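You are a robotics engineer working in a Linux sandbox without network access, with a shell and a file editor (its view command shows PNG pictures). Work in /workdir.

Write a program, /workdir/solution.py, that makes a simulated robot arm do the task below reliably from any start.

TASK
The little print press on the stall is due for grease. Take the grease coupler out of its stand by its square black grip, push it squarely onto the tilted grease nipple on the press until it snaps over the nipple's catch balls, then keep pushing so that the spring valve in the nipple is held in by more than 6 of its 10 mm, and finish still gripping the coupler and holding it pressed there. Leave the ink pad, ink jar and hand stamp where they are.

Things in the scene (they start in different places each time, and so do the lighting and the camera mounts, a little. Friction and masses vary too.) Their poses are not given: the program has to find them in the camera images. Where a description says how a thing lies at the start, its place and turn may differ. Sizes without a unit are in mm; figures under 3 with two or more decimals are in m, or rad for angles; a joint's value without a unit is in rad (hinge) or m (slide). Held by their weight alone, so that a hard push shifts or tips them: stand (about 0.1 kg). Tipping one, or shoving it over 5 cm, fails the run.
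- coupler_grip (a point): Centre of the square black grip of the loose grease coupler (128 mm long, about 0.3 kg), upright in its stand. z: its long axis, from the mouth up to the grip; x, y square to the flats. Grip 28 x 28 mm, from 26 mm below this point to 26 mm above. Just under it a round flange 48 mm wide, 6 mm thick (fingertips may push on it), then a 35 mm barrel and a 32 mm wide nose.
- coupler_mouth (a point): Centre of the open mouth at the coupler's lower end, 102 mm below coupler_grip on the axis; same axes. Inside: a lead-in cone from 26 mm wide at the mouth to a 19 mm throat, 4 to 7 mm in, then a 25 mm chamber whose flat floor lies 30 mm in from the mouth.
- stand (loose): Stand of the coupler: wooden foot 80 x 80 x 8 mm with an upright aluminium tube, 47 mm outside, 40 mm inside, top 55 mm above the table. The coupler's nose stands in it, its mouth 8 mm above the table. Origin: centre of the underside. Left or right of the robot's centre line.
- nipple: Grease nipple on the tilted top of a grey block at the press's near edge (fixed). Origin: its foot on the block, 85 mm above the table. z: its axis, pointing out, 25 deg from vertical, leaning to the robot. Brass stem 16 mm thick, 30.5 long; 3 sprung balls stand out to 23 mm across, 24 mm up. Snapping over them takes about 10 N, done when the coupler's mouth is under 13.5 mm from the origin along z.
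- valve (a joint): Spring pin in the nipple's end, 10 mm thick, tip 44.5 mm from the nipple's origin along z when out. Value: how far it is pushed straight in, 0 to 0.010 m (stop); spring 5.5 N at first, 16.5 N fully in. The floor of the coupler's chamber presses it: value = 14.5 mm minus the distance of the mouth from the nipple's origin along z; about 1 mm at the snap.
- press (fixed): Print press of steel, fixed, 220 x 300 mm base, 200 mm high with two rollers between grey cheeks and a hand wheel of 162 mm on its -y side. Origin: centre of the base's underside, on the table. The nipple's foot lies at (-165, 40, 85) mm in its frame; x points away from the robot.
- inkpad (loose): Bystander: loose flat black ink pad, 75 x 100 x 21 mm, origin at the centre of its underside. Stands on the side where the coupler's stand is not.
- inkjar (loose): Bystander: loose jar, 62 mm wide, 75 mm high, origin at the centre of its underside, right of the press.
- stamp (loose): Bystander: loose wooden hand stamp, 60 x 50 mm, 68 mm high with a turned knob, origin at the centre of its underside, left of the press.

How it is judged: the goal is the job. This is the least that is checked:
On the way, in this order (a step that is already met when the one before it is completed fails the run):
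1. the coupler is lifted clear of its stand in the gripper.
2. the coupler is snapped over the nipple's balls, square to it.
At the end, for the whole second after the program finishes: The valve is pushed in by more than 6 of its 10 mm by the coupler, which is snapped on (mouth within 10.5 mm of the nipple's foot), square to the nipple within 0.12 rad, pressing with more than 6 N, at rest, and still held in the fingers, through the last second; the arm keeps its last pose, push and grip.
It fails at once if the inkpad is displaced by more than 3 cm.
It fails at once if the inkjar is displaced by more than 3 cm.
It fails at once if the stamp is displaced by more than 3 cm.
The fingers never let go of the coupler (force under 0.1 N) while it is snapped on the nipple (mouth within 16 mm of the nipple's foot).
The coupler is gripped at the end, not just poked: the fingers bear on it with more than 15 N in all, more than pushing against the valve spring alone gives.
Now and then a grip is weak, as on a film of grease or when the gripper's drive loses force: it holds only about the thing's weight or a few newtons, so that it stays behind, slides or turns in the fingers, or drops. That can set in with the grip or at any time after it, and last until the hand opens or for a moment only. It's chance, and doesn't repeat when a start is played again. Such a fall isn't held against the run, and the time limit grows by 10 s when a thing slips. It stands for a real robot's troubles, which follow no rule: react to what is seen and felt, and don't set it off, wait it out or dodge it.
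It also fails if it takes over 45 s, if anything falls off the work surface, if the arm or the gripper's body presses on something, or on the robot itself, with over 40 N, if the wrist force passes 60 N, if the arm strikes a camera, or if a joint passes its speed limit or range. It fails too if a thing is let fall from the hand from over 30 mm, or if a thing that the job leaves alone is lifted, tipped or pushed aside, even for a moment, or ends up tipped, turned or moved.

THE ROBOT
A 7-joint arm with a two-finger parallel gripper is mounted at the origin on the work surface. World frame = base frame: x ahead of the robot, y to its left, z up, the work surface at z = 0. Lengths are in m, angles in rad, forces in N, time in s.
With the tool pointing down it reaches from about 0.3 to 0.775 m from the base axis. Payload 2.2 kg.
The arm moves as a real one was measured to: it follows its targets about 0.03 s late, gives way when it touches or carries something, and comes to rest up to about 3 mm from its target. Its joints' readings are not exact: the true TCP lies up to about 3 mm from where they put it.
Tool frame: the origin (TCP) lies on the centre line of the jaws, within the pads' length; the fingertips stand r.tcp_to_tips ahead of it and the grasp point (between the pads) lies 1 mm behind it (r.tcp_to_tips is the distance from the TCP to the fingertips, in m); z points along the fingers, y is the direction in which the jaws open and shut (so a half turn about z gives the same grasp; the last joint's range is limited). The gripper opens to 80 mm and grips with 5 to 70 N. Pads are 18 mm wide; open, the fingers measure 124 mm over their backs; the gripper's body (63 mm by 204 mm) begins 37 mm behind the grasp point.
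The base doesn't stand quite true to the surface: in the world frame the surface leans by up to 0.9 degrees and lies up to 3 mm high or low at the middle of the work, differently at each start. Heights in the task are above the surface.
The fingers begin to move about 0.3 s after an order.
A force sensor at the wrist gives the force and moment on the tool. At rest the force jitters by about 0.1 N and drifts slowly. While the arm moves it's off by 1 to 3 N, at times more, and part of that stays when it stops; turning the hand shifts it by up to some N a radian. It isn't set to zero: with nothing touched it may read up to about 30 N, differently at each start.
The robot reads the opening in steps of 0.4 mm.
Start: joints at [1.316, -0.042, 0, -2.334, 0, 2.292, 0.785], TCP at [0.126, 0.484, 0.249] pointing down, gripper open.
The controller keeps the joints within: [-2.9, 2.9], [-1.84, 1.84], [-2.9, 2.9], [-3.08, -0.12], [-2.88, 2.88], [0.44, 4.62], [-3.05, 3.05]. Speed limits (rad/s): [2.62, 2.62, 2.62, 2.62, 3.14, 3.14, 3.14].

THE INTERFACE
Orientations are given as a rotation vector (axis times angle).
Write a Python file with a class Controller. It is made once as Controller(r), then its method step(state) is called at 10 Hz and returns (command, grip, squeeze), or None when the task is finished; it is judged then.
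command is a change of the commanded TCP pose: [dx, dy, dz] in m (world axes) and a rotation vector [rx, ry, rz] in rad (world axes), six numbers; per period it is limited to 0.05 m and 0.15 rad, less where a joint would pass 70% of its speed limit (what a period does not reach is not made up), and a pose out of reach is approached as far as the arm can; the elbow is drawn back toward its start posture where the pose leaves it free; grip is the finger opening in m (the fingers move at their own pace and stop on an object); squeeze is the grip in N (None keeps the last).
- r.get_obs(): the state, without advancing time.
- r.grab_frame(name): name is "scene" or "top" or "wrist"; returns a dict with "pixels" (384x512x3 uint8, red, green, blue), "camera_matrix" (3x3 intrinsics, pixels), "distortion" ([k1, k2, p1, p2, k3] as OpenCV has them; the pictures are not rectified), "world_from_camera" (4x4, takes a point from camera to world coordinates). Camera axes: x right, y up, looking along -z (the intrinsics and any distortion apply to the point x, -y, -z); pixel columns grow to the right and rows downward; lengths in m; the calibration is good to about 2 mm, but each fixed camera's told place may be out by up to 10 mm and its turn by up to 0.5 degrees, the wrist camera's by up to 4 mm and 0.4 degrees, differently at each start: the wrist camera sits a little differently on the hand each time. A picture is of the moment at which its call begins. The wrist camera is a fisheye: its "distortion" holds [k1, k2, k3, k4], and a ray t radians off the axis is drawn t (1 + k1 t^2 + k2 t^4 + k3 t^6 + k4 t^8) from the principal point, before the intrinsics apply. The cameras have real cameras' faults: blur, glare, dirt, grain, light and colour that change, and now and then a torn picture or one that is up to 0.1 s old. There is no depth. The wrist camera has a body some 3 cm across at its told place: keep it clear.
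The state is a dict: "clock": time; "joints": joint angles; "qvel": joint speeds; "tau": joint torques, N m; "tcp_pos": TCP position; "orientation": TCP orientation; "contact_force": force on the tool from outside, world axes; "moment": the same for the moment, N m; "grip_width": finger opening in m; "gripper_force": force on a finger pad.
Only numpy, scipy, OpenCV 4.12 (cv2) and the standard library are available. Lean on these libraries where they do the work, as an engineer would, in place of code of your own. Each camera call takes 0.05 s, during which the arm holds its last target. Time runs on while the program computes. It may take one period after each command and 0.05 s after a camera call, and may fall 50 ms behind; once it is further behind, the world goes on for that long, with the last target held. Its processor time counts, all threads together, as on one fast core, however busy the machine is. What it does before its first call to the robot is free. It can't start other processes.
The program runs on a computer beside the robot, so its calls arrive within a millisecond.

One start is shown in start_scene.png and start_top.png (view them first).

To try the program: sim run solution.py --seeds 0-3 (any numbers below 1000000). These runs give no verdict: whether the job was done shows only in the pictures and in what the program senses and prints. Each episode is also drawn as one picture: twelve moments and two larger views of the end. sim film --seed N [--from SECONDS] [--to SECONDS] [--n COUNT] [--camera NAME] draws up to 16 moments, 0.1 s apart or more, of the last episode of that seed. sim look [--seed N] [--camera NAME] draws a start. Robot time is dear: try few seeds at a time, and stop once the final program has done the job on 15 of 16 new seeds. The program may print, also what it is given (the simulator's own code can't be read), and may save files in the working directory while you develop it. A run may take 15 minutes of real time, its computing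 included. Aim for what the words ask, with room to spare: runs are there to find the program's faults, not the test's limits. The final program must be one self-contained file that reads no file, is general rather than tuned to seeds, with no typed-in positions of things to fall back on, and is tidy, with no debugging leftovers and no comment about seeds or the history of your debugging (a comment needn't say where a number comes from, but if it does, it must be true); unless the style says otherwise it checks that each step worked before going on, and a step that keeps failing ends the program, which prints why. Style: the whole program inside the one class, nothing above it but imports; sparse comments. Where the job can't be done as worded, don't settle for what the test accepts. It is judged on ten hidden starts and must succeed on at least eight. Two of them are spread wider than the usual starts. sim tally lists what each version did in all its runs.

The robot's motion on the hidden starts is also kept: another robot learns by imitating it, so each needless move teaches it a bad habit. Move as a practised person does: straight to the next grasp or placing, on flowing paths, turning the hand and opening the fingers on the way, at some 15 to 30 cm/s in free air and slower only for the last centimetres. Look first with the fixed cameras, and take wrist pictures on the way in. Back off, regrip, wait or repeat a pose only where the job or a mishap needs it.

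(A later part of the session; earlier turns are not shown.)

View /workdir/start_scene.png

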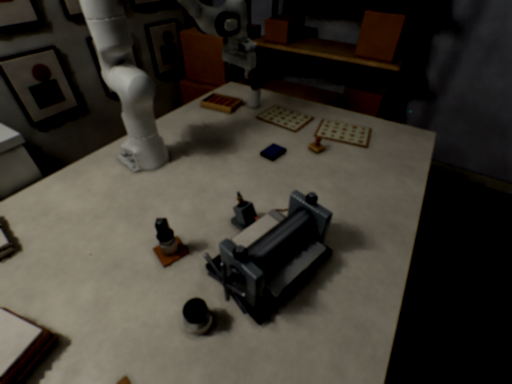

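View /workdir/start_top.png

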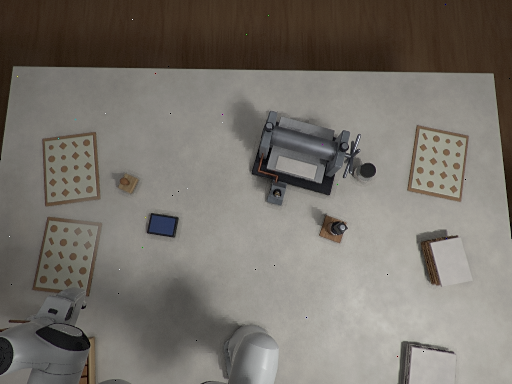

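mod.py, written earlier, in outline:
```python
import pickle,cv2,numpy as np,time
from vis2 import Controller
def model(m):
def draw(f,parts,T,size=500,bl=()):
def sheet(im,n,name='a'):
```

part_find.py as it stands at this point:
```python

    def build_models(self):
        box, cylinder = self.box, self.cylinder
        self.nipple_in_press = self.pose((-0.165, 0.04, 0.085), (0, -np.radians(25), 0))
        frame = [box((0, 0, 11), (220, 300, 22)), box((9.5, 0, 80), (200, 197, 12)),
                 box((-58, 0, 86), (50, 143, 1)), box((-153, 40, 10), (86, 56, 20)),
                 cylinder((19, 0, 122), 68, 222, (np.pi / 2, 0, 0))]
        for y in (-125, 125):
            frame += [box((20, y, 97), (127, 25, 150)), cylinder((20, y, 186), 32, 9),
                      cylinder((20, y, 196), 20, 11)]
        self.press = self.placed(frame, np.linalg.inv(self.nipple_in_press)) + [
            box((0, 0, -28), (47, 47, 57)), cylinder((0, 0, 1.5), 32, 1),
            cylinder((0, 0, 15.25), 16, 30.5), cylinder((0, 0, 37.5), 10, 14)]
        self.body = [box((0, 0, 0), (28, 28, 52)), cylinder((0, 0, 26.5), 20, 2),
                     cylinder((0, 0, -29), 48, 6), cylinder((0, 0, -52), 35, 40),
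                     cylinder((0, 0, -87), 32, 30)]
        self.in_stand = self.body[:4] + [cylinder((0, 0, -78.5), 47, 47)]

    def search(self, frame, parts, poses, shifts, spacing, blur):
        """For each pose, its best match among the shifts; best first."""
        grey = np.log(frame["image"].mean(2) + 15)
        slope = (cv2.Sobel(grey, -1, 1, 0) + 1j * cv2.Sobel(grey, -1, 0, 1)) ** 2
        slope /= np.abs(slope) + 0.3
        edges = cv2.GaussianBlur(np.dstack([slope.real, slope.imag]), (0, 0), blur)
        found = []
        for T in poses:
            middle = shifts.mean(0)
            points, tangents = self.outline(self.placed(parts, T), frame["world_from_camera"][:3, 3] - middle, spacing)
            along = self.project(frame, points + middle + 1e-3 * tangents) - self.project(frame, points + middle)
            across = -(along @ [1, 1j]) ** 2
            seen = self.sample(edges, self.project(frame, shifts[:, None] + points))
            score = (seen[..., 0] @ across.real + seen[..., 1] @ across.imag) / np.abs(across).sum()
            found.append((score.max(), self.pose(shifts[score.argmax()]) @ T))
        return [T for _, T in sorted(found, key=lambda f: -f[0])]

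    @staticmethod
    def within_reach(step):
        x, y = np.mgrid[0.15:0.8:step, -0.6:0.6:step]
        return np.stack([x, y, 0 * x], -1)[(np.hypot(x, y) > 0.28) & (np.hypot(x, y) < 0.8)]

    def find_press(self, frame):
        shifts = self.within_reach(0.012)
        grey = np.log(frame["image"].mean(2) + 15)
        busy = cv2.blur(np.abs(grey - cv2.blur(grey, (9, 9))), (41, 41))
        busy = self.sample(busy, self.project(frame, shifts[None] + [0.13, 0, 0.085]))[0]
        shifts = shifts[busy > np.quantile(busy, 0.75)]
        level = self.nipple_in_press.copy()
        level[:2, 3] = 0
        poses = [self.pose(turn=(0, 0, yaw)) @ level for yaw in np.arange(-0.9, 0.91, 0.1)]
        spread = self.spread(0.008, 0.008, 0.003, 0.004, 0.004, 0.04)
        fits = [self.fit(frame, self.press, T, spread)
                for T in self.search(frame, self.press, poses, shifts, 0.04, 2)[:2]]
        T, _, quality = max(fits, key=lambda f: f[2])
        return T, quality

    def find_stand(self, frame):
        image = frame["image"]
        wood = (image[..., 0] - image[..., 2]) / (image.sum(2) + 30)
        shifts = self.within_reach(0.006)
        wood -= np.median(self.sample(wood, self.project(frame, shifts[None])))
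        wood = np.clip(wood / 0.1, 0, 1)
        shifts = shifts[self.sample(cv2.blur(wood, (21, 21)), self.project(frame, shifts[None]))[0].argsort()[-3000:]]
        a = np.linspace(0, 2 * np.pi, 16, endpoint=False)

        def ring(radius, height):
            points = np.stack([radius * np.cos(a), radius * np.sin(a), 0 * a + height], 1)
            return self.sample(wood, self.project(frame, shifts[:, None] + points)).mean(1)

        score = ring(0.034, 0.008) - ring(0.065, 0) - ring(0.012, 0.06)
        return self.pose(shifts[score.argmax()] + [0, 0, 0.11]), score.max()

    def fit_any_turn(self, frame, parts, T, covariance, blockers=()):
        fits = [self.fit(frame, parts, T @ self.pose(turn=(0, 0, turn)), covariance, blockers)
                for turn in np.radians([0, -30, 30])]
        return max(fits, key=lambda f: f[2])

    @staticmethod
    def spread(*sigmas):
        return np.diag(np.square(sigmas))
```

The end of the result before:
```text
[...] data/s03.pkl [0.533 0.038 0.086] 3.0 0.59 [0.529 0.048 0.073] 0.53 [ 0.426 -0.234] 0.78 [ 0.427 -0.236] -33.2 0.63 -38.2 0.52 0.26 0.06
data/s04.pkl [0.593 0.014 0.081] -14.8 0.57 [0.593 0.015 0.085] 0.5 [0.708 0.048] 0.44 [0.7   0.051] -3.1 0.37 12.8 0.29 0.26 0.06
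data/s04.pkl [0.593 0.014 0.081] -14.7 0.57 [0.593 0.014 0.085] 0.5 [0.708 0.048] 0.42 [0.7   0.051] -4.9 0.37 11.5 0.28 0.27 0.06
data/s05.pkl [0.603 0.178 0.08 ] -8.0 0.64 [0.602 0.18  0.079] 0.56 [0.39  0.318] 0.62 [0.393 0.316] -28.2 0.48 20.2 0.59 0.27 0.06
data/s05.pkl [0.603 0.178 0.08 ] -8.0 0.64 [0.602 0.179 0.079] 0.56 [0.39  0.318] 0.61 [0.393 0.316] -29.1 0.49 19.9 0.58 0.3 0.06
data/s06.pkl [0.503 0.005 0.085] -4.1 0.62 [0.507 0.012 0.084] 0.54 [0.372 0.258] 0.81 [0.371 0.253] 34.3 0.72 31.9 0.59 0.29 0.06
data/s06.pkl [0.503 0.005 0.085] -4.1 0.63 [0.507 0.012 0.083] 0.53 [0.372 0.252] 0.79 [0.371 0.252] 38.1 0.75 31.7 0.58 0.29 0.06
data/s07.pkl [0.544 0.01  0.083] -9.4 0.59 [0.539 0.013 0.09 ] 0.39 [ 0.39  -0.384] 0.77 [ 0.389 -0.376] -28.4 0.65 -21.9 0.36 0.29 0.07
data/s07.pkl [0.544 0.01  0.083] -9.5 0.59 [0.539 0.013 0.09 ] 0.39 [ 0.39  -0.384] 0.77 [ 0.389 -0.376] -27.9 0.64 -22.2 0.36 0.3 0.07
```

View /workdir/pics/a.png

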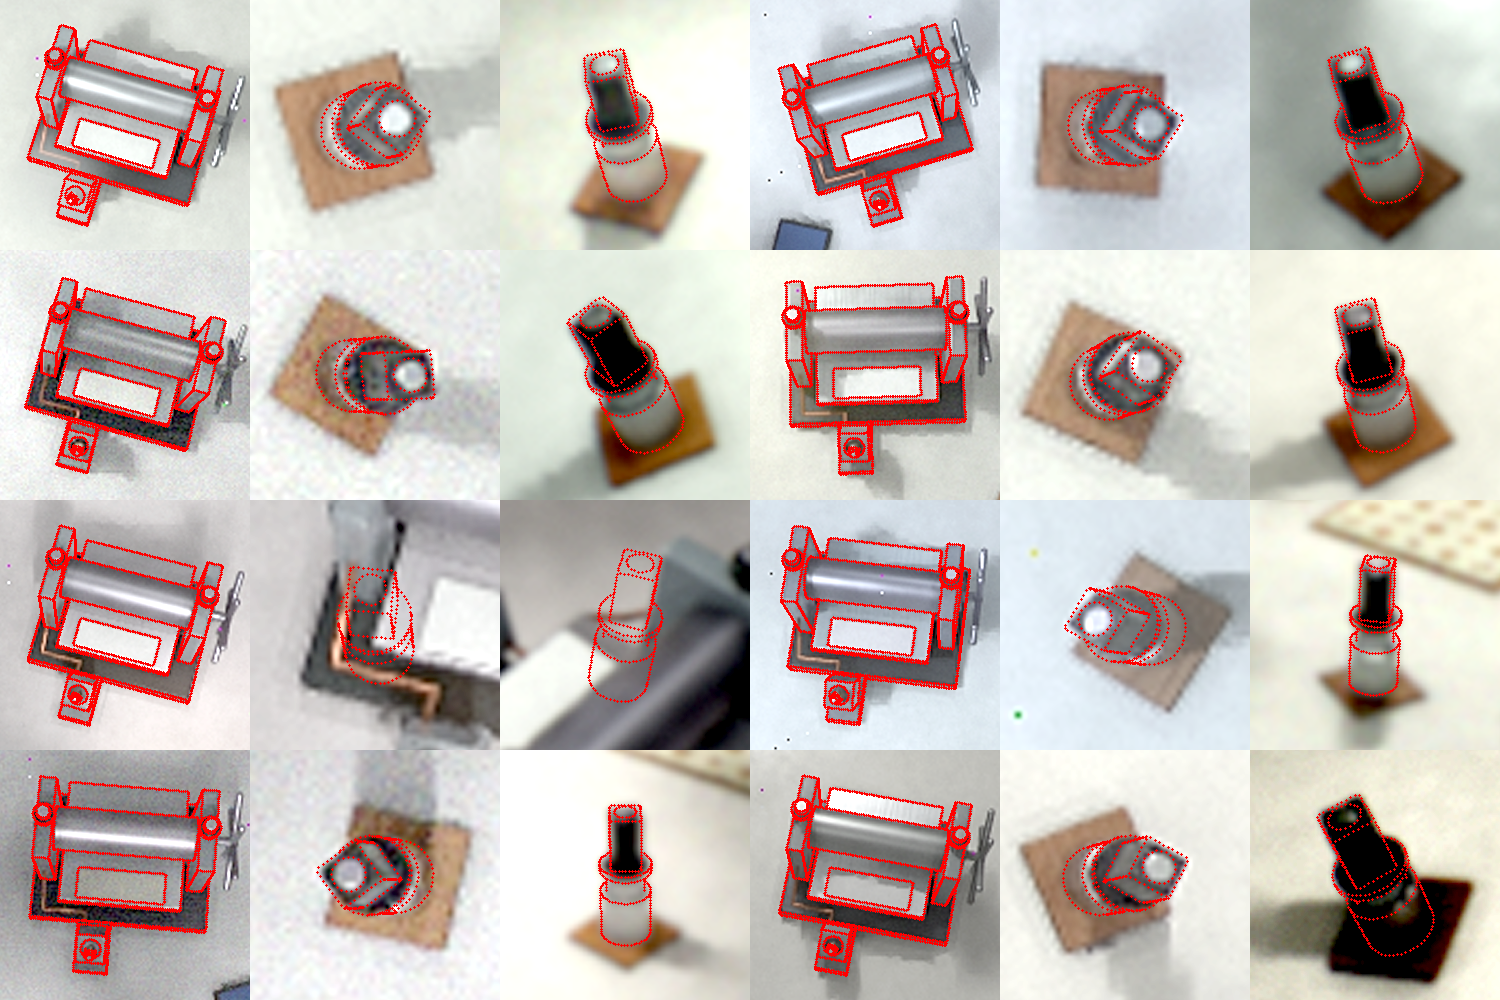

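```bash
cd /workdir; python3 - <<'E'
s=open('part_find.py').read()
s=s.replace('''    def find_stand(self, frame):
''','''    def find_stand(self, frame, side_frame):
''').replace('''        score = ring(0.034, 0.008) - ring(0.065, 0) - ring(0.012, 0.06)
        return self.pose(shifts[score.argmax()] + [0, 0, 0.11]), score.max()
''','''        score = ring(0.034, 0.008) - ring(0.065, 0) - 0.3 * ring(0.012, 0.06)
        views = [(frame, self.spread(0.005, 0.005, 0.002, 0.005, 0.005, 0.2)),
                 (side_frame, self.spread(0.01, 0.01, 0.006, 0.005, 0.005, 0.2))]
        candidates = []
        for _ in range(4):
            spot = shifts[score.argmax()]
            T = self.pose(spot + [0, 0, 0.11])
            edges = sum(self.fit(f, self.in_stand, T, spread)[2] for f, spread in views)
            candidates.append(((edges + 0.5 * score.max()) / 2.5, T))
            score[np.linalg.norm(shifts - spot, axis=1) < 0.06] = -1
        quality, T = max(candidates, key=lambda c: c[0])
        fits = [self.fit_any_turn(f, self.in_stand, T, spread) for f, spread in views]
        T[:3, :3], T[:2, 3] = max(fits, key=lambda f: f[2])[0][:3, :3], fits[0][0][:2, 3]
        return T, quality
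''')
open('part_find.py','w').write(s)
E
cat > part_ctl.py <<'E'

    def __init__(self, r):
        cv2.setNumThreads(1)
        self.r = r
        self.build_models()
        self.opening = 0.08
        self.last_change = np.zeros(6)
        self.held = None
        self.script = self.job()

    def step(self, state):
        self.state = state
        self.hand = self.pose(state["tcp_pos"], state["orientation"])
        return next(self.script, None)

    def grab(self, name):
        return self.prep(self.r.grab_frame(name), name)

    def send(self, goal, follow=0.0):
        change = self.difference(goal, self.target)
        error = self.difference(self.target, self.hand) - 0.3 * self.last_change
        self.target, self.last_change = goal, change
        return change + follow * error, self.opening, 60

    def travel(self, route, look=None, marks=(), speed=0.28, end_speed=0.0):
        start = self.target
        scale = np.array([1, 1, 1, 0.25, 0.25, 0.25])
        grid = np.linspace(0, 1, 200)
        points, done, v, marks = None, 0.0, 0.0, list(marks)
        while done < 1:
            wanted = np.array([np.zeros(6)] + [self.difference(T, start) for T in route()])
            points = wanted if points is None else points + np.clip(0.5 * (wanted - points), -0.012 / scale, 0.012 / scale)
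            degree = min(2, len(points) - 1)
            knots = np.pad(np.linspace(0, 1, len(points) - degree + 1), degree, "edge")
            path = BSpline(knots, points, degree)
            steps = np.linalg.norm((np.diff(path(grid), axis=0) * scale).reshape(-1, 2, 3), axis=2).max(1)
            length = np.r_[0, np.cumsum(steps)]
            at = np.interp(done, grid, length)
            left = length[-1] - at
            v = min(speed, v + 0.06, np.hypot(end_speed, np.sqrt(0.36 * left)), 0.035 + end_speed + 1.8 * left)
            done = np.interp(at + 0.1 * v, length, grid)
            if marks and left < marks[0]:
                marks = [m for m in marks if m <= left]
                look(left)
            yield self.send(self.moved(start, path(done)), 0.25)

    def blockers(self, hand):
        y = 500 * self.state["grip_width"] + 9
        parts = [self.box((0, 0, -72), (66, 206, 72))]
        for side in (-1, 1):
            parts += [self.box((0, side * y, -14), (22, 20, 48)), self.box((0, side * (y + 8), -25), (24, 20, 30))]
        return self.placed(parts, hand)

    def look_at_coupler(self, left):
        frame = self.grab("wrist")
        hand = frame["world_from_camera"] @ self.unmount
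        if left > 0.15:
            T, cov, q = self.fit_any_turn(frame, self.in_stand, self.coupler, self.spread(.007, .007, .003, .005, .005, .2), self.blockers(hand))
        else:
            T, cov, q = self.fit(frame, self.in_stand, self.coupler, self.spread(.003, .003, .003, .004, .004, .15), self.blockers(hand))
        self.note('coupler', frame, self.in_stand, T, q, self.blockers(hand))
        if q > 0.3:
            self.coupler = T

    def look_at_both(self, left=0):
        frame = self.grab("wrist")
        hand = frame["world_from_camera"] @ self.unmount
        blockers = self.blockers(hand)
        axes = np.kron(np.eye(2), hand[:3, :3])
        T, _, q = self.fit(frame, self.body, hand @ self.held, axes @ self.spread(.002, .002, .002, .005, .02, .02) @ axes.T, blockers)
        self.held = np.linalg.inv(hand) @ T
        self.note('held', frame, self.body, T, q, blockers)
        blockers += self.placed(self.body, T)
        T, _, q = self.fit(frame, self.press, self.nipple, self.spread(.006, .006, .004, .004, .004, .01), blockers)
        self.note('press', frame, self.press, T, q, blockers)
        self.nipple = T

    def job(self):
        self.target = self.hand
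        top, scene = self.grab("top"), self.grab("scene")
        self.unmount = np.linalg.inv(self.grab("wrist")["world_from_camera"]) @ self.hand
        self.nipple, q = self.find_press(top)
        self.note('press0', top, self.press, self.nipple, q, ())
        self.coupler, q = self.find_stand(top, scene)
        flip = self.pose(turn=(np.pi, 0, 0))
        ahead = self.coupler[:3, 3] + self.nipple[:3, 0] * 0.4
        self.coupler = max((self.coupler @ self.pose(turn=(0, 0, k * np.pi / 2)) for k in range(4)), key=lambda T: T[:2, 0] @ ahead[:2])
        self.note('stand0', top, self.in_stand, self.coupler, q, ())

        def route():
            return [self.coupler @ self.pose((0, 0, h - 0.004)) @ flip for h in (0.13, 0.04, 0)]

        self.opening = 0.06
        yield from self.travel(route, self.look_at_coupler, (0.2, 0.11, 0.06))
        self.held = np.linalg.inv(self.target) @ self.coupler
        self.opening = 0
        for _ in range(9):
            yield self.send(self.target)
        self.look_at_both()
        start = self.target

        def on_axis(h):
            return self.nipple @ self.pose((0, 0, h + 0.102)) @ np.linalg.inv(self.held)

        def route():
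            return [self.pose((0, 0, h)) @ start for h in (0.03, 0.14)] + [on_axis(h) for h in (0.11, 0.07, 0.055)]

        yield from self.travel(route, self.look_at_both, (0.35, 0.2, 0.11, 0.06, 0.03, 0.01), end_speed=0.03)
        zero = self.state["contact_force"].copy()
        A = self.nipple[:3, :3]
        for i in range(45):
            f = (self.state["contact_force"] - zero) @ A
            mouth = (np.linalg.inv(self.nipple) @ self.hand @ self.held @ [0, 0, -0.102, 1])[:3]
            print(round(self.state['clock'], 2), f, mouth * 1e3, self.difference(self.target, self.hand)[:3] @ A * 1e3, self.state['gripper_force'])
            side = np.clip((f[:2] - np.clip(f[:2], -2, 2)) * 1e-4, -0.001, 0.001)
            down = np.clip((22 - f[2]) * 1.2e-4, -0.002, 0.003)
            yield self.send(self.pose(A @ [*side, -down]) @ self.target)
        self.look_at_both()
E
cat > devtail.py <<'E'

import pickle
np.set_printoptions(precision=1,suppress=True,linewidth=170)
Base=Controller
class Controller(Base):
    notes=[];log=[]
    def note(s,name,f,parts,T,q,bl):
        s.notes.append((name,{k:v for k,v in f.items() if k!='image'},parts,T,q,list(bl),s.state))
        X=s.pose(turn=(np.pi,0,0))@s.held if name=='held' else T
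        print(round(s.state['clock'],2),name,X[:3,3]*1e3,Rotation.from_matrix(X[:3,:3]).as_euler('ZYX',degrees=True),round(q,2))
    def step(s,st):
        o=Base.step(s,st);s.log.append((st,s.target,o))
        if o is None: pickle.dump((s.notes,s.log),open('data/r%s.pkl'%TAG,'wb'))
        return o
E
cat > show.py <<'E'
from mod import *
import sys
N,L=pickle.load(open('data/r%s.pkl'%sys.argv[1],'rb'))
im=[]
for n,f,p,T,q,bl,st in N:
    if len(sys.argv)>2 and n not in sys.argv[2:]:continue
    i=draw(f,p,T,320,bl);cv2.putText(i,'%s %.1f %.2f'%(n,st['clock'],q),(4,14),0,.5,(0,255,0));im.append(i)
sheet(im,5)
E
(cat vis.py part_find.py part_ctl.py devtail.py; echo "TAG=3") > dev.py; sim run dev.py --seeds 3; python3 show.py 3
```

View /workdir/pics/a.png

```text
seed 3: ran (14.1 s, 0.4 s of it while the program computed)
  peaks (forces smoothed over 0.04 s; joint_speed as a share of its limit): {'wrist_N': 21.0, 'joint_speed': 0.32}
  printed:
    0.0 press0 [532.5  37.8  86. ] [  3.  -25.2  -0.1] 0.59
    0.0 stand0 [ 427.4 -236.7  110. ] [-32.9  -0.   -0. ] 0.61
    3.15 coupler [ 424.9 -230.2  106.1] [-21.4  -0.1  -0.2] 0.31
    3.6 coupler [ 422.5 -226.4  101.6] [-36.7   0.   -0.3] 0.33
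    3.95 coupler [ 424.  -226.9  100.8] [-38.4  -0.2  -0. ] 0.42
    5.6 held [-1.8 -1.3  6.3] [ 0.5  1.9 -0.1] 0.43
    5.6 press [532.6  46.6  82.4] [  3.2 -25.5   0.3] 0.59
    6.15 held [-1.9 -1.2  7.1] [ 0.9  0.2 -0.1] 0.42
    6.15 press [532.2  46.6  84.3] [  3.2 -25.6   0.2] 0.33
    6.7 held [-2.4 -1.4  9.2] [ 0.3 -0.2  0.2] 0.54
    6.7 press [530.4  42.2  83.2] [  2.5 -25.7   0.5] 0.32
    7.15 held [-2.2 -1.5  9.2] [-0.3  0.1  0.3] 0.62
    7.15 press [531.   46.9  80.9] [  1.9 -25.8   0.7] 0.36
    7.5 held [-2.3 -1.4  8.8] [-0.6 -0.3  0.5] 0.56
    7.5 press [531.2  44.7  79.2] [  2.3 -25.8   0.7] 0.43
    7.75 held [-2.6 -1.7  8.4] [-1.  -0.5  0.5] 0.53
    7.75 press [530.5  45.   79.3] [  2.8 -25.8   0.6] 0.56
    8.0 held [-2.5 -1.7  8.3] [-1.2 -0.3  0.6] 0.54
    8.0 press [530.4  45.   79.9] [  2.8 -25.8   0.6] 0.55
    8.25 [0. 0. 0.] [-0.3  0.1 53.7] [0.1 0.  1. ] 59.12803472651717
    8.35 [ 0.4 -0.4  1. ] [-0.1 -0.3 53.1] [ 0.   0.4 -1.1] 59.12796242004788
    8.45 [ 0.1 -0.3  0.9] [-0.5 -0.5 50.9] [ 0.3  0.5 -1.4] 59.127939491542065
    8.55 [ 0.2 -0.5  0.4] [-0.5 -0.3 47.5] [ 0.3  0.4 -0.5] 59.128236911810745
    8.65 [ 0.4 -0.1  0.8] [-0.4 -0.4 44.8] [ 0.2  0.4 -0.4] 59.1280652541036
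    8.75 [ 0.1 -0.2  0.7] [-0.3 -0.4 42.5] [ 0.1  0.5 -0.7] 59.12809024943613
    8.85 [ 0.  -0.4  0.8] [-0.4 -0.4 40.1] [ 0.2  0.4 -0.8] 59.1279650967283
    8.95 [ 0.1 -0.3  0.9] [-0.4 -0.4 37.4] [ 0.2  0.4 -0.7] 59.12815509281245
    9.05 [0.  0.2 0.5] [-0.3 -0.4 34.8] [ 0.2  0.4 -0.6] 59.12803338909953
    9.15 [ 0.3 -0.5  0.8] [-0.3 -0.4 32.4] [ 0.2  0.4 -0.7] 59.12810510617874
    9.25 [-0.1 -0.1  1. ] [-0.3 -0.4 29.8] [ 0.2  0.4 -0.7] 59.128252225700635
    9.35 [-0.2 -0.1  1. ] [-0.3 -0.4 27.2] [ 0.2  0.4 -0.7] 59.12812224540744
    9.45 [-0.8 -1.2  7.6] [ 0.1 -1.2 25.3] [-0.2  1.1 -1.3] 59.12711749251109
    9.55 [-1.1 -0.9  9.4] [ 0.6 -1.3 24.8] [-0.5  1.1 -2.5] 59.10693316537255
    9.65 [-1.3 -1.1 10.6] [ 0.7 -1.  24. ] [-0.5  0.8 -3.2] 59.102829445820646
    9.75 [-0.  -1.1  6.6] [ 0.4 -0.9 22.2] [-0.3  0.7 -2.8] 59.09735053101784
    9.85 [ 0.6 -1.7  0.1] [-0.5 -0.8 18.8] [ 0.3  0.7 -1.2] 59.07163963280141
    9.95 [-0.7 -1.   6.7] [ 0.2 -0.5 15.4] [-0.3  0.5 -0.5] 59.11201802868291
    10.05 [-0.9  0.2  7.4] [ 0.7 -0.4 15.2] [-0.6  0.4 -2.1] 59.13313229946013
    10.15 [-0.8  0.1  8.4] [ 0.7 -0.4 14.5] [-0.5  0.3 -3.2] 59.13284040394416
    10.25 [-1.3 -0.  10. ] [ 0.8 -0.4 12.7] [-0.6  0.3 -3. ] 59.13398487970397
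    10.35 [-1.7  0.1 11.6] [ 0.9 -0.4 11.3] [-0.6  0.3 -3. ] 59.136262716054446
    10.45 [-1.8  0.1 12.5] [ 0.9 -0.3 10.6] [-0.6  0.2 -3.6] 59.136459030909805
    10.55 [-1.9  0.3 13.6] [ 1.  -0.3  9.8] [-0.7  0.2 -3.9] 59.13644726070558
    10.65 [-2.5  0.3 14.3] [ 1.  -0.3  8.8] [-0.7  0.2 -4. ] 59.137420672387506
    10.75 [-2.1  0.2 14.9] [ 1.1 -0.3  8.1] [-0.7  0.2 -4.2] 59.13736208137962
    10.85 [-2.   0.2 15.6] [ 1.1 -0.3  7.5] [-0.8  0.2 -4.4] 59.136839910993544
    10.95 [-2.5  0.4 16.4] [ 1.1 -0.3  6.9] [-0.8  0.2 -4.6] 59.13654935958341
    11.05 [-2.8  0.1 19.7] [ 1.1 -0.3  6.4] [-0.8  0.2 -4.7] 59.13476132663163
    11.15 [-2.7 -0.1 19.1] [ 1.3 -0.2  6.3] [-1.   0.1 -5. ] 59.13565569082916
    11.25 [-3.2  0.3 19.9] [ 1.3 -0.3  6.3] [-1.1  0.1 -5.3] 59.138815277851364
    11.35 [-3.4  0.4 20.9] [ 1.4 -0.3  6.3] [-1.3  0.1 -5.5] 59.14132281493558
    11.45 [-3.4  0.5 21.5] [ 1.4 -0.3  6.3] [-1.4  0.1 -5.6] 59.1417813385976
    11.55 [-3.6  0.  21.8] [ 1.5 -0.3  6.3] [-1.6  0.1 -5.7] 59.13967955427049
    11.65 [-3.5 -0.  22.3] [ 1.4 -0.2  6.3] [-1.7  0.1 -5.7] 59.13039878579106
    11.75 [-3.5 -0.2 22.4] [ 1.4 -0.2  6.3] [-1.8  0.1 -5.7] 59.129772024251054
    11.85 [-3.3 -0.2 22.7] [ 1.4 -0.2  6.3] [-1.9  0.1 -5.6] 59.12831676171237
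    11.95 [-3.2 -0.3 22.7] [ 1.4 -0.3  6.3] [-2.   0.1 -5.5] 59.12725155310247
    12.05 [-3.3 -0.3 23.2] [ 1.4 -0.3  6.3] [-2.1  0.1 -5.4] 59.12629559931908
    12.15 [-3.2 -0.3 23.8] [ 1.4 -0.2  6.3] [-2.2  0.2 -5.3] 59.124349515473966
    12.25 [-3.  -0.4 23.9] [ 1.4 -0.2  6.2] [-2.3  0.2 -5.1] 59.12342701208466
    12.35 [-2.8 -0.2 23.4] [ 1.3 -0.3  6.3] [-2.4  0.2 -4.9] 59.122173691811554
    12.45 [-2.7 -0.5 22.9] [ 1.3 -0.3  6.3] [-2.4  0.2 -4.7] 59.12060235585436
    12.55 [-2.7 -0.5 22.5] [ 1.2 -0.3  6.3] [-2.5  0.2 -4.6] 59.11945630696934
    12.65 [-2.6 -0.3 22. ] [ 1.2 -0.3  6.3] [-2.5  0.2 -4.5] 59.118958181510166
    12.75 held [-2.5 -1.7  9. ] [-1.3 -0.1  0.7] 0.57
    12.75 press [530.2  45.   80.6] [  2.8 -25.6   0.7] 0.54
seed 3 drawn, picture: /workdir/pics/film_10_3.png
1 run
```

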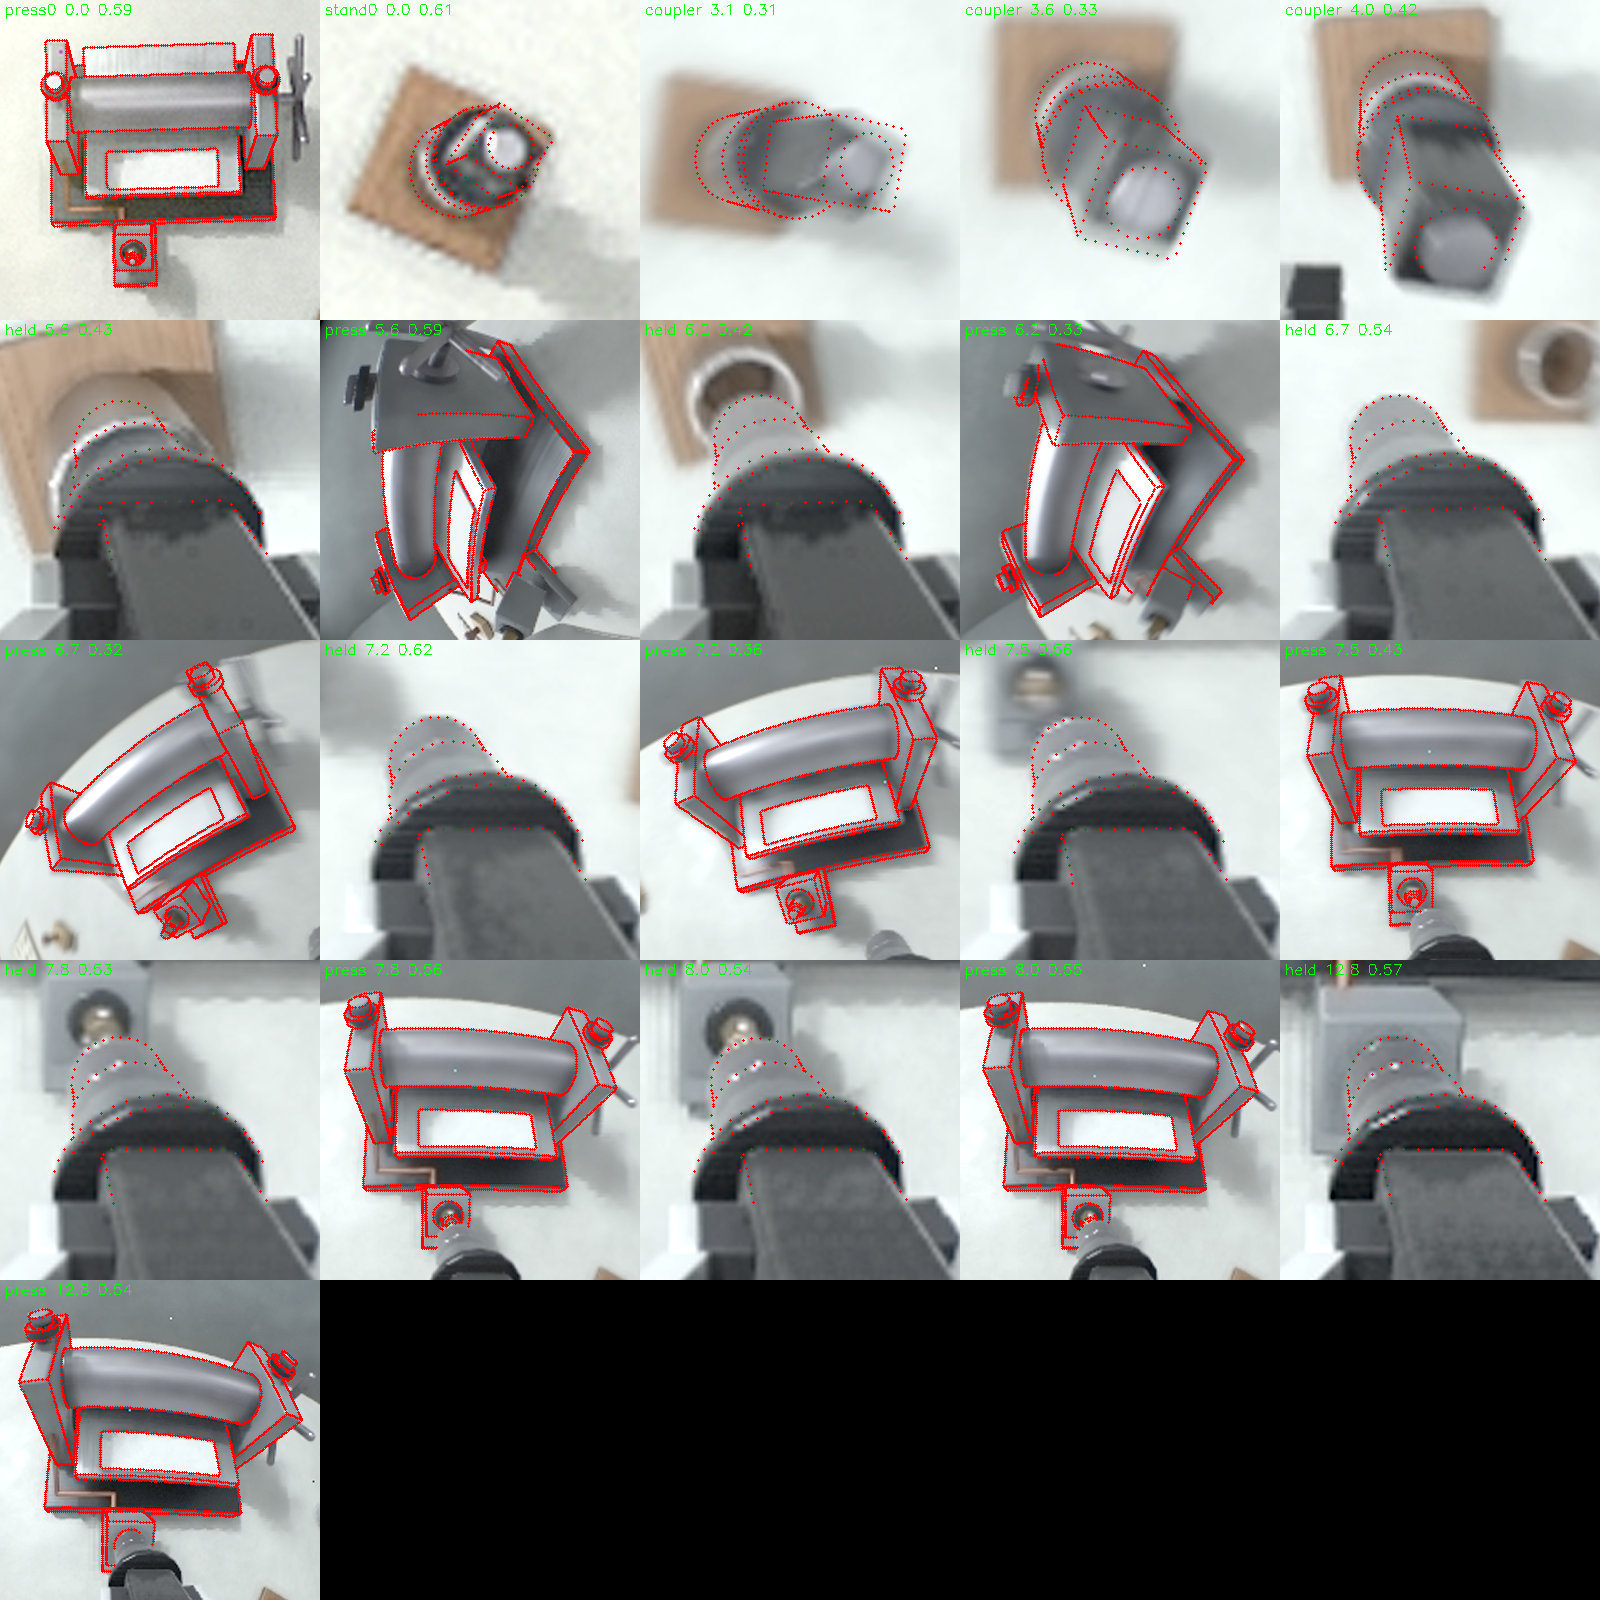

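```bash
cd /workdir; sed -i 's/box((0, 0, 0), (28, 28, 52))/box((0, 0, 0), (27, 27, 52))/' part_find.py
cat > part_ctl.py <<'E'

    def __init__(self, r):
        cv2.setNumThreads(1)
        self.r = r
        self.build_models()
        self.flip = self.pose(turn=(np.pi, 0, 0))
        self.opening = 0.08
        self.last_change = np.zeros(6)
        self.held = None
        self.script = self.job()

    def step(self, state):
        self.state = state
        self.hand = self.pose(state["tcp_pos"], state["orientation"])
        try:
            return next(self.script, None)
        except RuntimeError as reason:
            print("Stopped:", reason)
            return None

    def job(self):
        self.target = self.hand
        self.survey()
        for _ in range(4):
            trouble = (yield from self.pick()) or (yield from self.carry()) or (yield from self.push())
            if not trouble:
                print("The coupler is snapped on and holds the valve in.")
                return
            print("Trouble:", trouble)
            yield from self.recover()
        raise RuntimeError(trouble)

    def survey(self):
        self.unmount = np.linalg.inv(self.grab("wrist")["world_from_camera"]) @ self.hand
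        for _ in range(4):
            top, scene = self.grab("top"), self.grab("scene")
            self.nipple, press_quality = self.find_press(top)
            self.coupler, stand_quality = self.find_stand(top, scene)
            self.note('press0', top, self.press, self.nipple, press_quality, ())
            self.note('stand0', top, self.in_stand, self.coupler, stand_quality, ())
            if min(press_quality, stand_quality) > 0.4:
                return
        raise RuntimeError("the press or the coupler cannot be seen")

    def pick(self):
        ahead = self.coupler[:2, 3] + 0.6 * self.nipple[:2, 0] + 0.1 * self.hand[:2, 0]
        self.coupler = max((self.coupler @ self.pose(turn=(0, 0, k * np.pi / 2)) for k in range(4)),
                           key=lambda T: T[:2, 0] @ ahead)
        distance = np.linalg.norm(self.coupler[:3, 3] - self.hand[:3, 3])

        def route():
            return [self.coupler @ self.pose((0, 0, h - 0.002)) @ self.flip for h in (0.13, 0.04, 0) if h <= distance]

        self.opening = 0.06
        yield from self.travel(route, self.look_at_coupler, (0.14, 0.08, 0.045))
        yield from self.fingers(0)
        if not self.gripping() or self.state["grip_width"] > 0.031:
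            return "the fingers did not close on the grip's flats"
        frame, hand, blockers = self.wrist_view()
        T, _, q = self.fit(frame, self.in_stand, self.coupler, self.spread(.002, .002, .003, .004, .004, .02), blockers)
        self.note('gripped', frame, self.in_stand, T, q, blockers)
        self.coupler = self.stand = T
        self.held = self.first_held = np.linalg.inv(hand) @ T
        self.look_at_press(frame, blockers)

    def fingers(self, opening):
        self.opening = opening
        for _ in range(16):
            yield self.send(self.target)
            if self.state["grip_width"] > opening - 0.012 if opening else self.state["gripper_force"] > 40:
                return

    def gripping(self):
        return self.state["grip_width"] > 0.024 and self.state["gripper_force"] > 15

    def carry(self):
        start = self.target

        def route():
            return [self.pose((0, 0, h)) @ start for h in (0.03, 0.14)] + [
                self.nipple @ self.pose((0, 0, h + 0.102)) @ np.linalg.inv(self.held) for h in (0.11, 0.065, 0.05)]

        if not (yield from self.travel(route, self.look_at_both, (0.3, 0.15, 0.06, 0.03, 0.012), end_speed=0.04, go_on=lambda: self.state["grip_width"] > 0.024)):
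            return "the coupler slipped"

    def mouth(self):
        return (np.linalg.inv(self.nipple) @ self.hand @ self.held @ [0, 0, -0.102, 1])[:3]

    def push(self):
        zero, axes = self.state["contact_force"].copy(), self.nipple[:3, :3]
        depths = []
        for i in range(70):
            force = (self.state["contact_force"] - zero) @ axes
            depths.append(self.hand[:3, 3] @ axes[:, 2])
            self.trace.append((force.round(1), (self.mouth() * 1e3).round(1)))
            if force[2] > 20 and np.ptp(depths[-4:]) < 0.0003:
                break
            aside = np.clip((force[:2] - np.clip(force[:2], -2, 2)) * 1e-4, -0.001, 0.001)
            down = np.clip((23 - force[2]) * 1.7e-4, -0.002, 0.004)
            yield self.send(self.pose(axes @ [*aside, -down]) @ self.target)
        self.look_at_both()
        print('end', force, self.mouth() * 1e3, self.state['gripper_force'])
        for i in range(10):
            yield self.send(self.target)
        print('after', (self.state["contact_force"] - zero) @ axes, self.mouth() * 1e3, self.state['gripper_force'])

    def recover(self):
        for i in range(5):
            for n in ('wrist', 'top', 'scene'):
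                self.note('lost' + n, self.grab(n), self.press, self.nipple, 0, ())
            for i in range(4):
                yield self.send(self.target)
        raise RuntimeError('lost')

    def grab(self, name):
        return self.prep(self.r.grab_frame(name), name)

    def send(self, goal, follow=0.0):
        change = self.difference(goal, self.target)
        error = self.difference(self.target, self.hand) - 0.3 * self.last_change
        self.target, self.last_change = goal, change
        return change + follow * error, self.opening, 60

    def travel(self, route, look=None, marks=(), speed=0.28, end_speed=0.0, go_on=lambda: True):
        start = self.target
        scale = np.array([1, 1, 1, 0.25, 0.25, 0.25])
        grid = np.linspace(0, 1, 200)
        points, done, v, marks = None, 0.0, 0.0, list(marks)
        while done < 1:
            if not go_on():
                return False
            wanted = np.array([np.zeros(6)] + [self.difference(T, start) for T in route()])
            points = wanted if points is None else points + np.clip(0.6 * (wanted - points), -0.012 / scale, 0.012 / scale)
            degree = min(2, len(points) - 1)
            knots = np.pad(np.linspace(0, 1, len(points) - degree + 1), degree, "edge")
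            path = BSpline(knots, points, degree)
            steps = np.linalg.norm((np.diff(path(grid), axis=0) * scale).reshape(-1, 2, 3), axis=2).max(1)
            length = np.r_[0, np.cumsum(steps)]
            at = np.interp(done, grid, length)
            left = length[-1] - at
            v = min(speed, v + 0.06, np.hypot(end_speed, np.sqrt(0.36 * left)), 0.03 + end_speed + 1.6 * left)
            done = np.interp(at + 0.1 * v, length, grid)
            if marks and left < marks[0]:
                marks = [m for m in marks if m <= left]
                look()
            yield self.send(self.moved(start, path(done)), 0.25)
        return True

    def wrist_view(self):
        frame = self.grab("wrist")
        hand = frame["world_from_camera"] @ self.unmount
        y = 500 * self.state["grip_width"] + 9
        parts = [self.box((0, 0, -80), (42, 206, 72))]
        for side in (-1, 1):
            parts += [self.box((0, side * y, -18), (21, 19, 56)), self.box((0, side * (y + 8), -30), (24, 20, 36))]
        return frame, hand, self.placed(parts, hand)

    def look_at_coupler(self):
        frame, _, blockers = self.wrist_view()
        T, _, q = self.fit_any_turn(frame, self.in_stand, self.coupler, self.spread(.006, .006, .0015, .002, .002, .2), blockers)
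        self.note('coupler', frame, self.in_stand, T, q, blockers)
        if q > 0.25:
            self.coupler = T

    def look_at_press(self, frame, blockers):
        T, _, q = self.fit(frame, self.press, self.nipple, self.spread(.006, .006, .004, .004, .004, .01), blockers)
        self.note('press', frame, self.press, T, q, blockers)
        if q > 0.38:
            self.nipple = T

    def look_at_both(self):
        frame, hand, blockers = self.wrist_view()
        axes = np.kron(np.eye(2), hand[:3, :3])
        T, _, q = self.fit(frame, self.body, hand @ self.held, axes @ self.spread(.002, .0015, .004, .003, .03, .02) @ axes.T, blockers)
        self.held = np.linalg.inv(hand) @ T
        self.note('held', frame, self.body, T, q, blockers)
        self.look_at_press(frame, blockers + self.placed(self.body, T))
E
sed -i 's/notes=\[\];log=\[\]/notes=[];log=[];trace=[]/; s/pickle.dump((s.notes,s.log),open(.data\/r%s.pkl.%TAG,.wb.))/&;open("data\/t%s.txt"%TAG,"w").write("\\n".join("%s %s"%t for t in s.trace))/' devtail.py
cat > go.sh <<'E'
for s in "$@"; do (cat vis.py part_find.py part_ctl.py devtail.py; echo "TAG=$s") > dev.py; sim run dev.py --seeds $s > data/o$s.txt; grep -v "printed\|1 run" data/o$s.txt; done
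E
bash go.sh 0 1 2 4 5 7
```

```text
seed 0: ran (12.18 s, 0.33 s of it while the program computed)
  peaks (forces smoothed over 0.04 s; joint_speed as a share of its limit): {'wrist_N': 22.69, 'joint_speed': 0.28}
    0.0 press0 [575.7  38.7  86.8] [-17.3 -24.9  -0. ] 0.55
    0.0 stand0 [ 392.8 -220.3  110. ] [-34.5  -0.   -0. ] 0.6
    3.28 coupler [ 386.5 -221.4  109.8] [-51.5  -0.   -0. ] 0.33
    3.63 coupler [ 382.9 -217.3  107.7] [-43.2  -0.   -0. ] 0.43
    3.88 coupler [ 382.2 -217.2  107.1] [-43.3  -0.    0. ] 0.51
    5.33 gripped [ 380.7 -219.   110.1] [-42.9   0.4   0.2] 0.41
    5.33 press [566.4  41.6  87.6] [-16.4 -24.8   0.6] 0.54
    6.18 held [ 0.6 -2.2  6.7] [-0.1  1.   0.1] 0.38
    6.18 press [566.1  37.2  84.1] [-17.  -24.9   0.5] 0.28
    6.73 held [ 0.7 -2.   7.2] [0.  1.1 0.2] 0.5
    6.73 press [566.3  39.8  83.1] [-16.9 -25.2   0.4] 0.27
    7.28 held [ 0.6 -2.1  7.2] [0.2 1.1 0.2] 0.48
    7.28 press [565.6  40.6  82.1] [-16.7 -24.9   0.6] 0.35
    7.53 held [ 0.5 -2.1  6.9] [0.4 0.9 0.2] 0.48
    7.53 press [565.4  40.2  81.5] [-16.7 -25.    0.8] 0.43
    7.78 held [ 0.5 -2.2  6.9] [0.5 0.8 0.3] 0.48
    7.78 press [565.8  40.2  80.7] [-16.7 -25.1   0.8] 0.42
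    9.83 held [ 0.4 -2.4  6.5] [0.9 1.5 0.2] 0.49
    9.83 press [564.5  39.4  81.2] [-16.6 -25.2   1.1] 0.43
    end [-4.9 -4.3 24.2] [ 1.4 -0.2  8.8] 59.305351356742904
    after [-4.7 -4.  24.1] [ 1.4 -0.2  8.7] 59.30282139452174
    The coupler is snapped on and holds the valve in.
seed 0 drawn, picture: /workdir/pics/film_11_0.png
seed 1: ran (12.51 s, 0.36 s of it while the program computed)
  peaks (forces smoothed over 0.04 s; joint_speed as a share of its limit): {'wrist_N': 20.81, 'joint_speed': 0.34}
    0.0 press0 [479.9 108.3  80.9] [ 15.3 -24.7   0. ] 0.58
    0.0 stand0 [ 333.9 -256.4  110. ] [-29.1  -0.1  -0.1] 0.54
    3.31 coupler [ 340.2 -260.7  110.4] [23.3 -0.  -0.1] 0.24
    3.66 coupler [ 340.5 -262.4  109.6] [-34.1  -0.1  -0.1] 0.39
    4.01 coupler [ 340.8 -262.7  110. ] [-34.6  -0.1  -0.1] 0.38
    5.46 gripped [ 339.6 -261.8  108.3] [-33.8  -0.   -0.3] 0.3
    5.46 press [490.  104.2  83.3] [ 15.7 -24.3   0.1] 0.55
    6.51 held [-1.7  1.1  3.1] [ 0.9  0.3 -0.6] 0.48
    6.51 press [492.1 100.7  80.2] [ 16.  -24.2  -0.1] 0.35
    7.06 held [-1.2  1.1  3.6] [ 1.3  0.7 -0.7] 0.47
    7.06 press [489.   95.3  80.8] [ 15.9 -24.3   0. ] 0.28
    7.61 held [-1.5  1.3  3.2] [ 1.   0.5 -0.8] 0.48
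    7.61 press [486.7  98.9  79.7] [ 15.4 -24.4   0.1] 0.37
    7.86 held [-1.7  1.4  2.9] [ 0.5 -0.1 -0.9] 0.47
    7.86 press [487.   98.7  79.2] [ 15.6 -24.5   0.1] 0.49
    8.01 held [-1.9  1.3  2.6] [ 0.5 -0.1 -1. ] 0.47
    8.01 press [486.9  98.6  78.8] [ 15.6 -24.7   0.1] 0.49
    10.16 held [-1.8  1.4  2.9] [ 0.4  0.1 -1.1] 0.46
    10.16 press [486.8  98.3  79.1] [ 15.4 -24.6  -0.1] 0.51
    end [-3.8 -0.7 22.8] [2.4 0.  6.8] 59.6473169131059
    after [-3.6 -0.5 22.4] [ 2.4 -0.1  6.8] 59.64125917405909
    The coupler is snapped on and holds the valve in.
seed 1 drawn, picture: /workdir/pics/film_12_1.png
seed 2: ran (12.49 s, 0.34 s of it while the program computed)
  peaks (forces smoothed over 0.04 s; joint_speed as a share of its limit): {'wrist_N': 19.59, 'joint_speed': 0.7}
    0.0 press0 [493.6 -54.7  87.6] [-14.5 -25.1   0.1] 0.64
    0.0 stand0 [ 328.1 -335.9  110. ] [5.3 0.  0.1] 0.62
    3.59 coupler [ 320.4 -332.2  110.7] [28.4 -0.   0.1] 0.3
    3.94 coupler [ 321.7 -336.9  106.7] [7.5 0.  0. ] 0.53
    4.19 coupler [ 320.6 -337.3  104.3] [7.8 0.  0. ] 0.48
    5.64 gripped [ 321.3 -336.8  111. ] [ 8.5 -0.1  0.1] 0.4
    5.64 press [485.2 -56.7  83.3] [-13.9 -25.2   0.2] 0.47
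    6.49 held [-0.9 -0.1  7.3] [2.1 0.1 0.2] 0.43
    6.49 press [485.3 -56.9  79. ] [-14.2 -25.3   0.5] 0.23
    7.14 held [-1.  -0.5  7. ] [2.9 0.3 0.2] 0.46
    7.14 press [484.1 -53.8  78.5] [-14.7 -25.3   0.4] 0.33
    7.59 held [-1.  -0.7  7. ] [3.4 0.5 0.2] 0.41
    7.59 press [483.  -54.8  76.7] [-14.4 -25.4   0.4] 0.45
    7.84 held [-1.3 -0.9  6.3] [3.8 0.2 0.1] 0.41
    7.84 press [482.8 -54.5  75. ] [-14.4 -25.6   0.5] 0.48
    8.09 held [-1.7 -1.1  5.9] [ 4.1 -0.   0.1] 0.43
    8.09 press [483.1 -54.6  75. ] [-14.4 -25.7   0.5] 0.49
    10.14 held [-6.  -1.4  6.9] [ 4.  -2.1 -0. ] 0.44
    10.14 press [482.6 -53.4  74.7] [-14.5 -25.6   0.6] 0.49
    end [-3.2 -0.1 22.6] [ 2.8 -0.4 12.5] 59.99424397945404
    after [-3.   0.1 22.3] [ 2.8 -0.5 12.5] 59.99653100967407
    The coupler is snapped on and holds the valve in.
seed 2 drawn, picture: /workdir/pics/film_13_2.png
seed 4: ran (12.88 s, 0.33 s of it while the program computed)
  peaks (forces smoothed over 0.04 s; joint_speed as a share of its limit): {'wrist_N': 20.14, 'joint_speed': 0.31}
    0.0 press0 [593.4  14.   81.2] [-14.7 -24.9   0. ] 0.57
    0.0 stand0 [ 410.4 -310.4  110. ] [25.6  0.   0. ] 0.55
    3.58 coupler [ 414.9 -312.9  110.2] [-56.5   0.   -0. ] 0.36
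    3.93 coupler [ 416.6 -314.3  108.5] [-70.3  -0.   -0.1] 0.51
    4.18 coupler [ 415.9 -314.6  106.5] [-71.7  -0.   -0.2] 0.55
    5.63 gripped [ 415.9 -314.1  110.4] [-70.9   0.1  -0.2] 0.53
    5.63 press [601.1  16.1  82.3] [-14.  -24.6  -0.2] 0.57
    6.68 held [-0.1 -1.2  8.2] [ 0.6  0.7 -0.1] 0.53
    6.68 press [600.   16.8  80.3] [-14.2 -24.9  -0.3] 0.34
    7.33 held [-1.2 -1.4  6.8] [ 0.1  0.  -0.1] 0.63
    7.33 press [601.5  15.3  78.3] [-13.1 -24.7  -0.2] 0.39
    7.78 held [-1.8 -1.5  5.8] [-0.3 -0.5 -0.1] 0.66
    7.78 press [602.   12.8  78.6] [-13.6 -24.7  -0.1] 0.42
    8.03 held [-1.8 -1.5  5.9] [-0.3 -0.4 -0.1] 0.66
    8.03 press [603.4  13.8  76.5] [-14.2 -25.1  -0.1] 0.45
    8.28 held [-1.9 -1.5  5.8] [-0.4 -0.5 -0.1] 0.65
    8.28 press [602.   12.4  77.3] [-13.9 -25.   -0.1] 0.53
    10.53 held [-1.9 -1.5  6. ] [ 0.  -0.2 -0.1] 0.64
    10.53 press [601.7  12.2  78.4] [-14.  -24.7  -0.1] 0.54
    end [-3.6 -2.1 22.8] [2.  0.5 8.4] 58.965297624837376
    after [-3.6 -2.2 22.8] [2.  0.5 8.4] 58.96554990063464
    The coupler is snapped on and holds the valve in.
seed 4 drawn, picture: /workdir/pics/film_14_4.png
seed 5: ran (10.64 s, 0.29 s of it while the program computed)
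  peaks (forces smoothed over 0.04 s; joint_speed as a share of its limit): {'wrist_N': 20.39, 'joint_speed': 0.34}
    0.0 press0 [603.3 177.7  79.5] [ -8.  -24.9   0.3] 0.64
    0.0 stand0 [393.1 316.  110. ] [18.3  0.   0. ] 0.56
    1.64 coupler [394.4 313.9 110.3] [49.3 -0.   0. ] 0.37
    1.99 coupler [391.9 315.6 110.4] [37.3 -0.   0. ] 0.42
    2.34 coupler [393.3 315.  105.5] [51.8 -0.   0.1] 0.48
    3.79 gripped [393.8 312.  108. ] [50.9  0.   0.3] 0.53
    3.79 press [607.6 178.3  81.7] [ -7.7 -24.7   0.7] 0.52
    4.54 held [-2.7 -2.   5.2] [0.  0.2 0.1] 0.49
    4.54 press [604.9 183.7  81.1] [ -7.9 -25.1   0.5] 0.21
    5.09 held [-2.2 -1.9  5.6] [-0.6  0.3  0.3] 0.48
    5.09 press [606.3 180.7  80.7] [ -7.2 -24.7   0.9] 0.31
    5.64 held [-2.  -1.8  6.3] [-0.6  0.8  0.4] 0.54
    5.64 press [606.  179.4  79.4] [ -7.9 -24.9   1. ] 0.39
    5.89 held [-2.6 -2.1  5.3] [-0.4  0.3  0.4] 0.54
    5.89 press [605.1 179.9  79.1] [ -7.7 -25.1   1.2] 0.52
    6.04 held [-2.9 -2.4  5. ] [-0.   0.2  0.5] 0.58
    6.04 press [605.  179.9  79.6] [ -7.8 -25.3   1.3] 0.54
    8.29 held [-2.9 -2.5  5.3] [0.1 0.5 0.5] 0.59
    8.29 press [605.  179.3  79.5] [ -7.8 -25.2   1.3] 0.55
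    end [-4.  -3.5 22.5] [ 0.4 -0.5  6.7] 58.94757565966479
    after [-4.  -3.8 22.6] [ 0.4 -0.5  6.7] 58.931561339995824
    The coupler is snapped on and holds the valve in.
seed 5 drawn, picture: /workdir/pics/film_15_5.png
seed 7: ran (13.2 s, 0.35 s of it while the program computed)
  peaks (forces smoothed over 0.04 s; joint_speed as a share of its limit): {'wrist_N': 25.03, 'joint_speed': 0.37}
    0.0 press0 [544.2  10.2  82.7] [ -9.5 -25.1   0.2] 0.59
    0.0 stand0 [ 388.7 -375.5  110. ] [-28.7   0.    0.1] 0.53
    3.8 coupler [ 387.2 -375.9  109.5] [-18.4   0.    0. ] 0.3
    4.15 coupler [ 387.3 -374.3  105.9] [-26.5   0.1   0. ] 0.55
    4.4 coupler [ 386.5 -374.3  104. ] [-25.4   0.1   0.1] 0.55
    5.85 gripped [ 386.4 -373.7  107.5] [-25.   -0.    0.3] 0.47
    5.85 press [541.8  16.3  84.3] [ -9.1 -24.9   0.4] 0.55
    7.1 held [-1.8  0.3  5. ] [0.3 0.2 0.1] 0.53
    7.1 press [539.9  10.   84.2] [ -9.1 -25.    0.5] 0.3
    7.65 held [-2.1  0.1  4.5] [0.2 0.1 0.1] 0.55
    7.65 press [542.   14.2  82.7] [ -9.1 -24.8   0.5] 0.35
    8.2 held [-2.2  0.1  4.2] [ 0.  -0.1  0.1] 0.54
    8.2 press [541.3  13.5  83.6] [ -9.4 -24.8   0.7] 0.47
    8.45 held [-2.3  0.1  4.1] [-0.1 -0.3  0.1] 0.54
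    8.45 press [541.2  13.6  83.3] [ -9.6 -24.7   0.9] 0.5
    8.6 held [-2.2  0.1  4.1] [-0.1 -0.3  0.2] 0.56
    8.6 press [541.   13.4  84.2] [ -9.5 -24.7   0.9] 0.53
    10.85 held [-2.4 -0.1  4. ] [0.2 0.5 0.2] 0.54
    10.85 press [541.1  14.8  84. ] [ -9.7 -24.5   1. ] 0.51
    end [-3.7 -0.5 22.9] [ 1.1 -1.6  5.6] 59.02777270096294
    after [-4.7 -1.1 27.3] [ 1.6 -1.5  5.5] 59.02831463039547
    The coupler is snapped on and holds the valve in.
seed 7 drawn, picture: /workdir/pics/film_16_7.png
```

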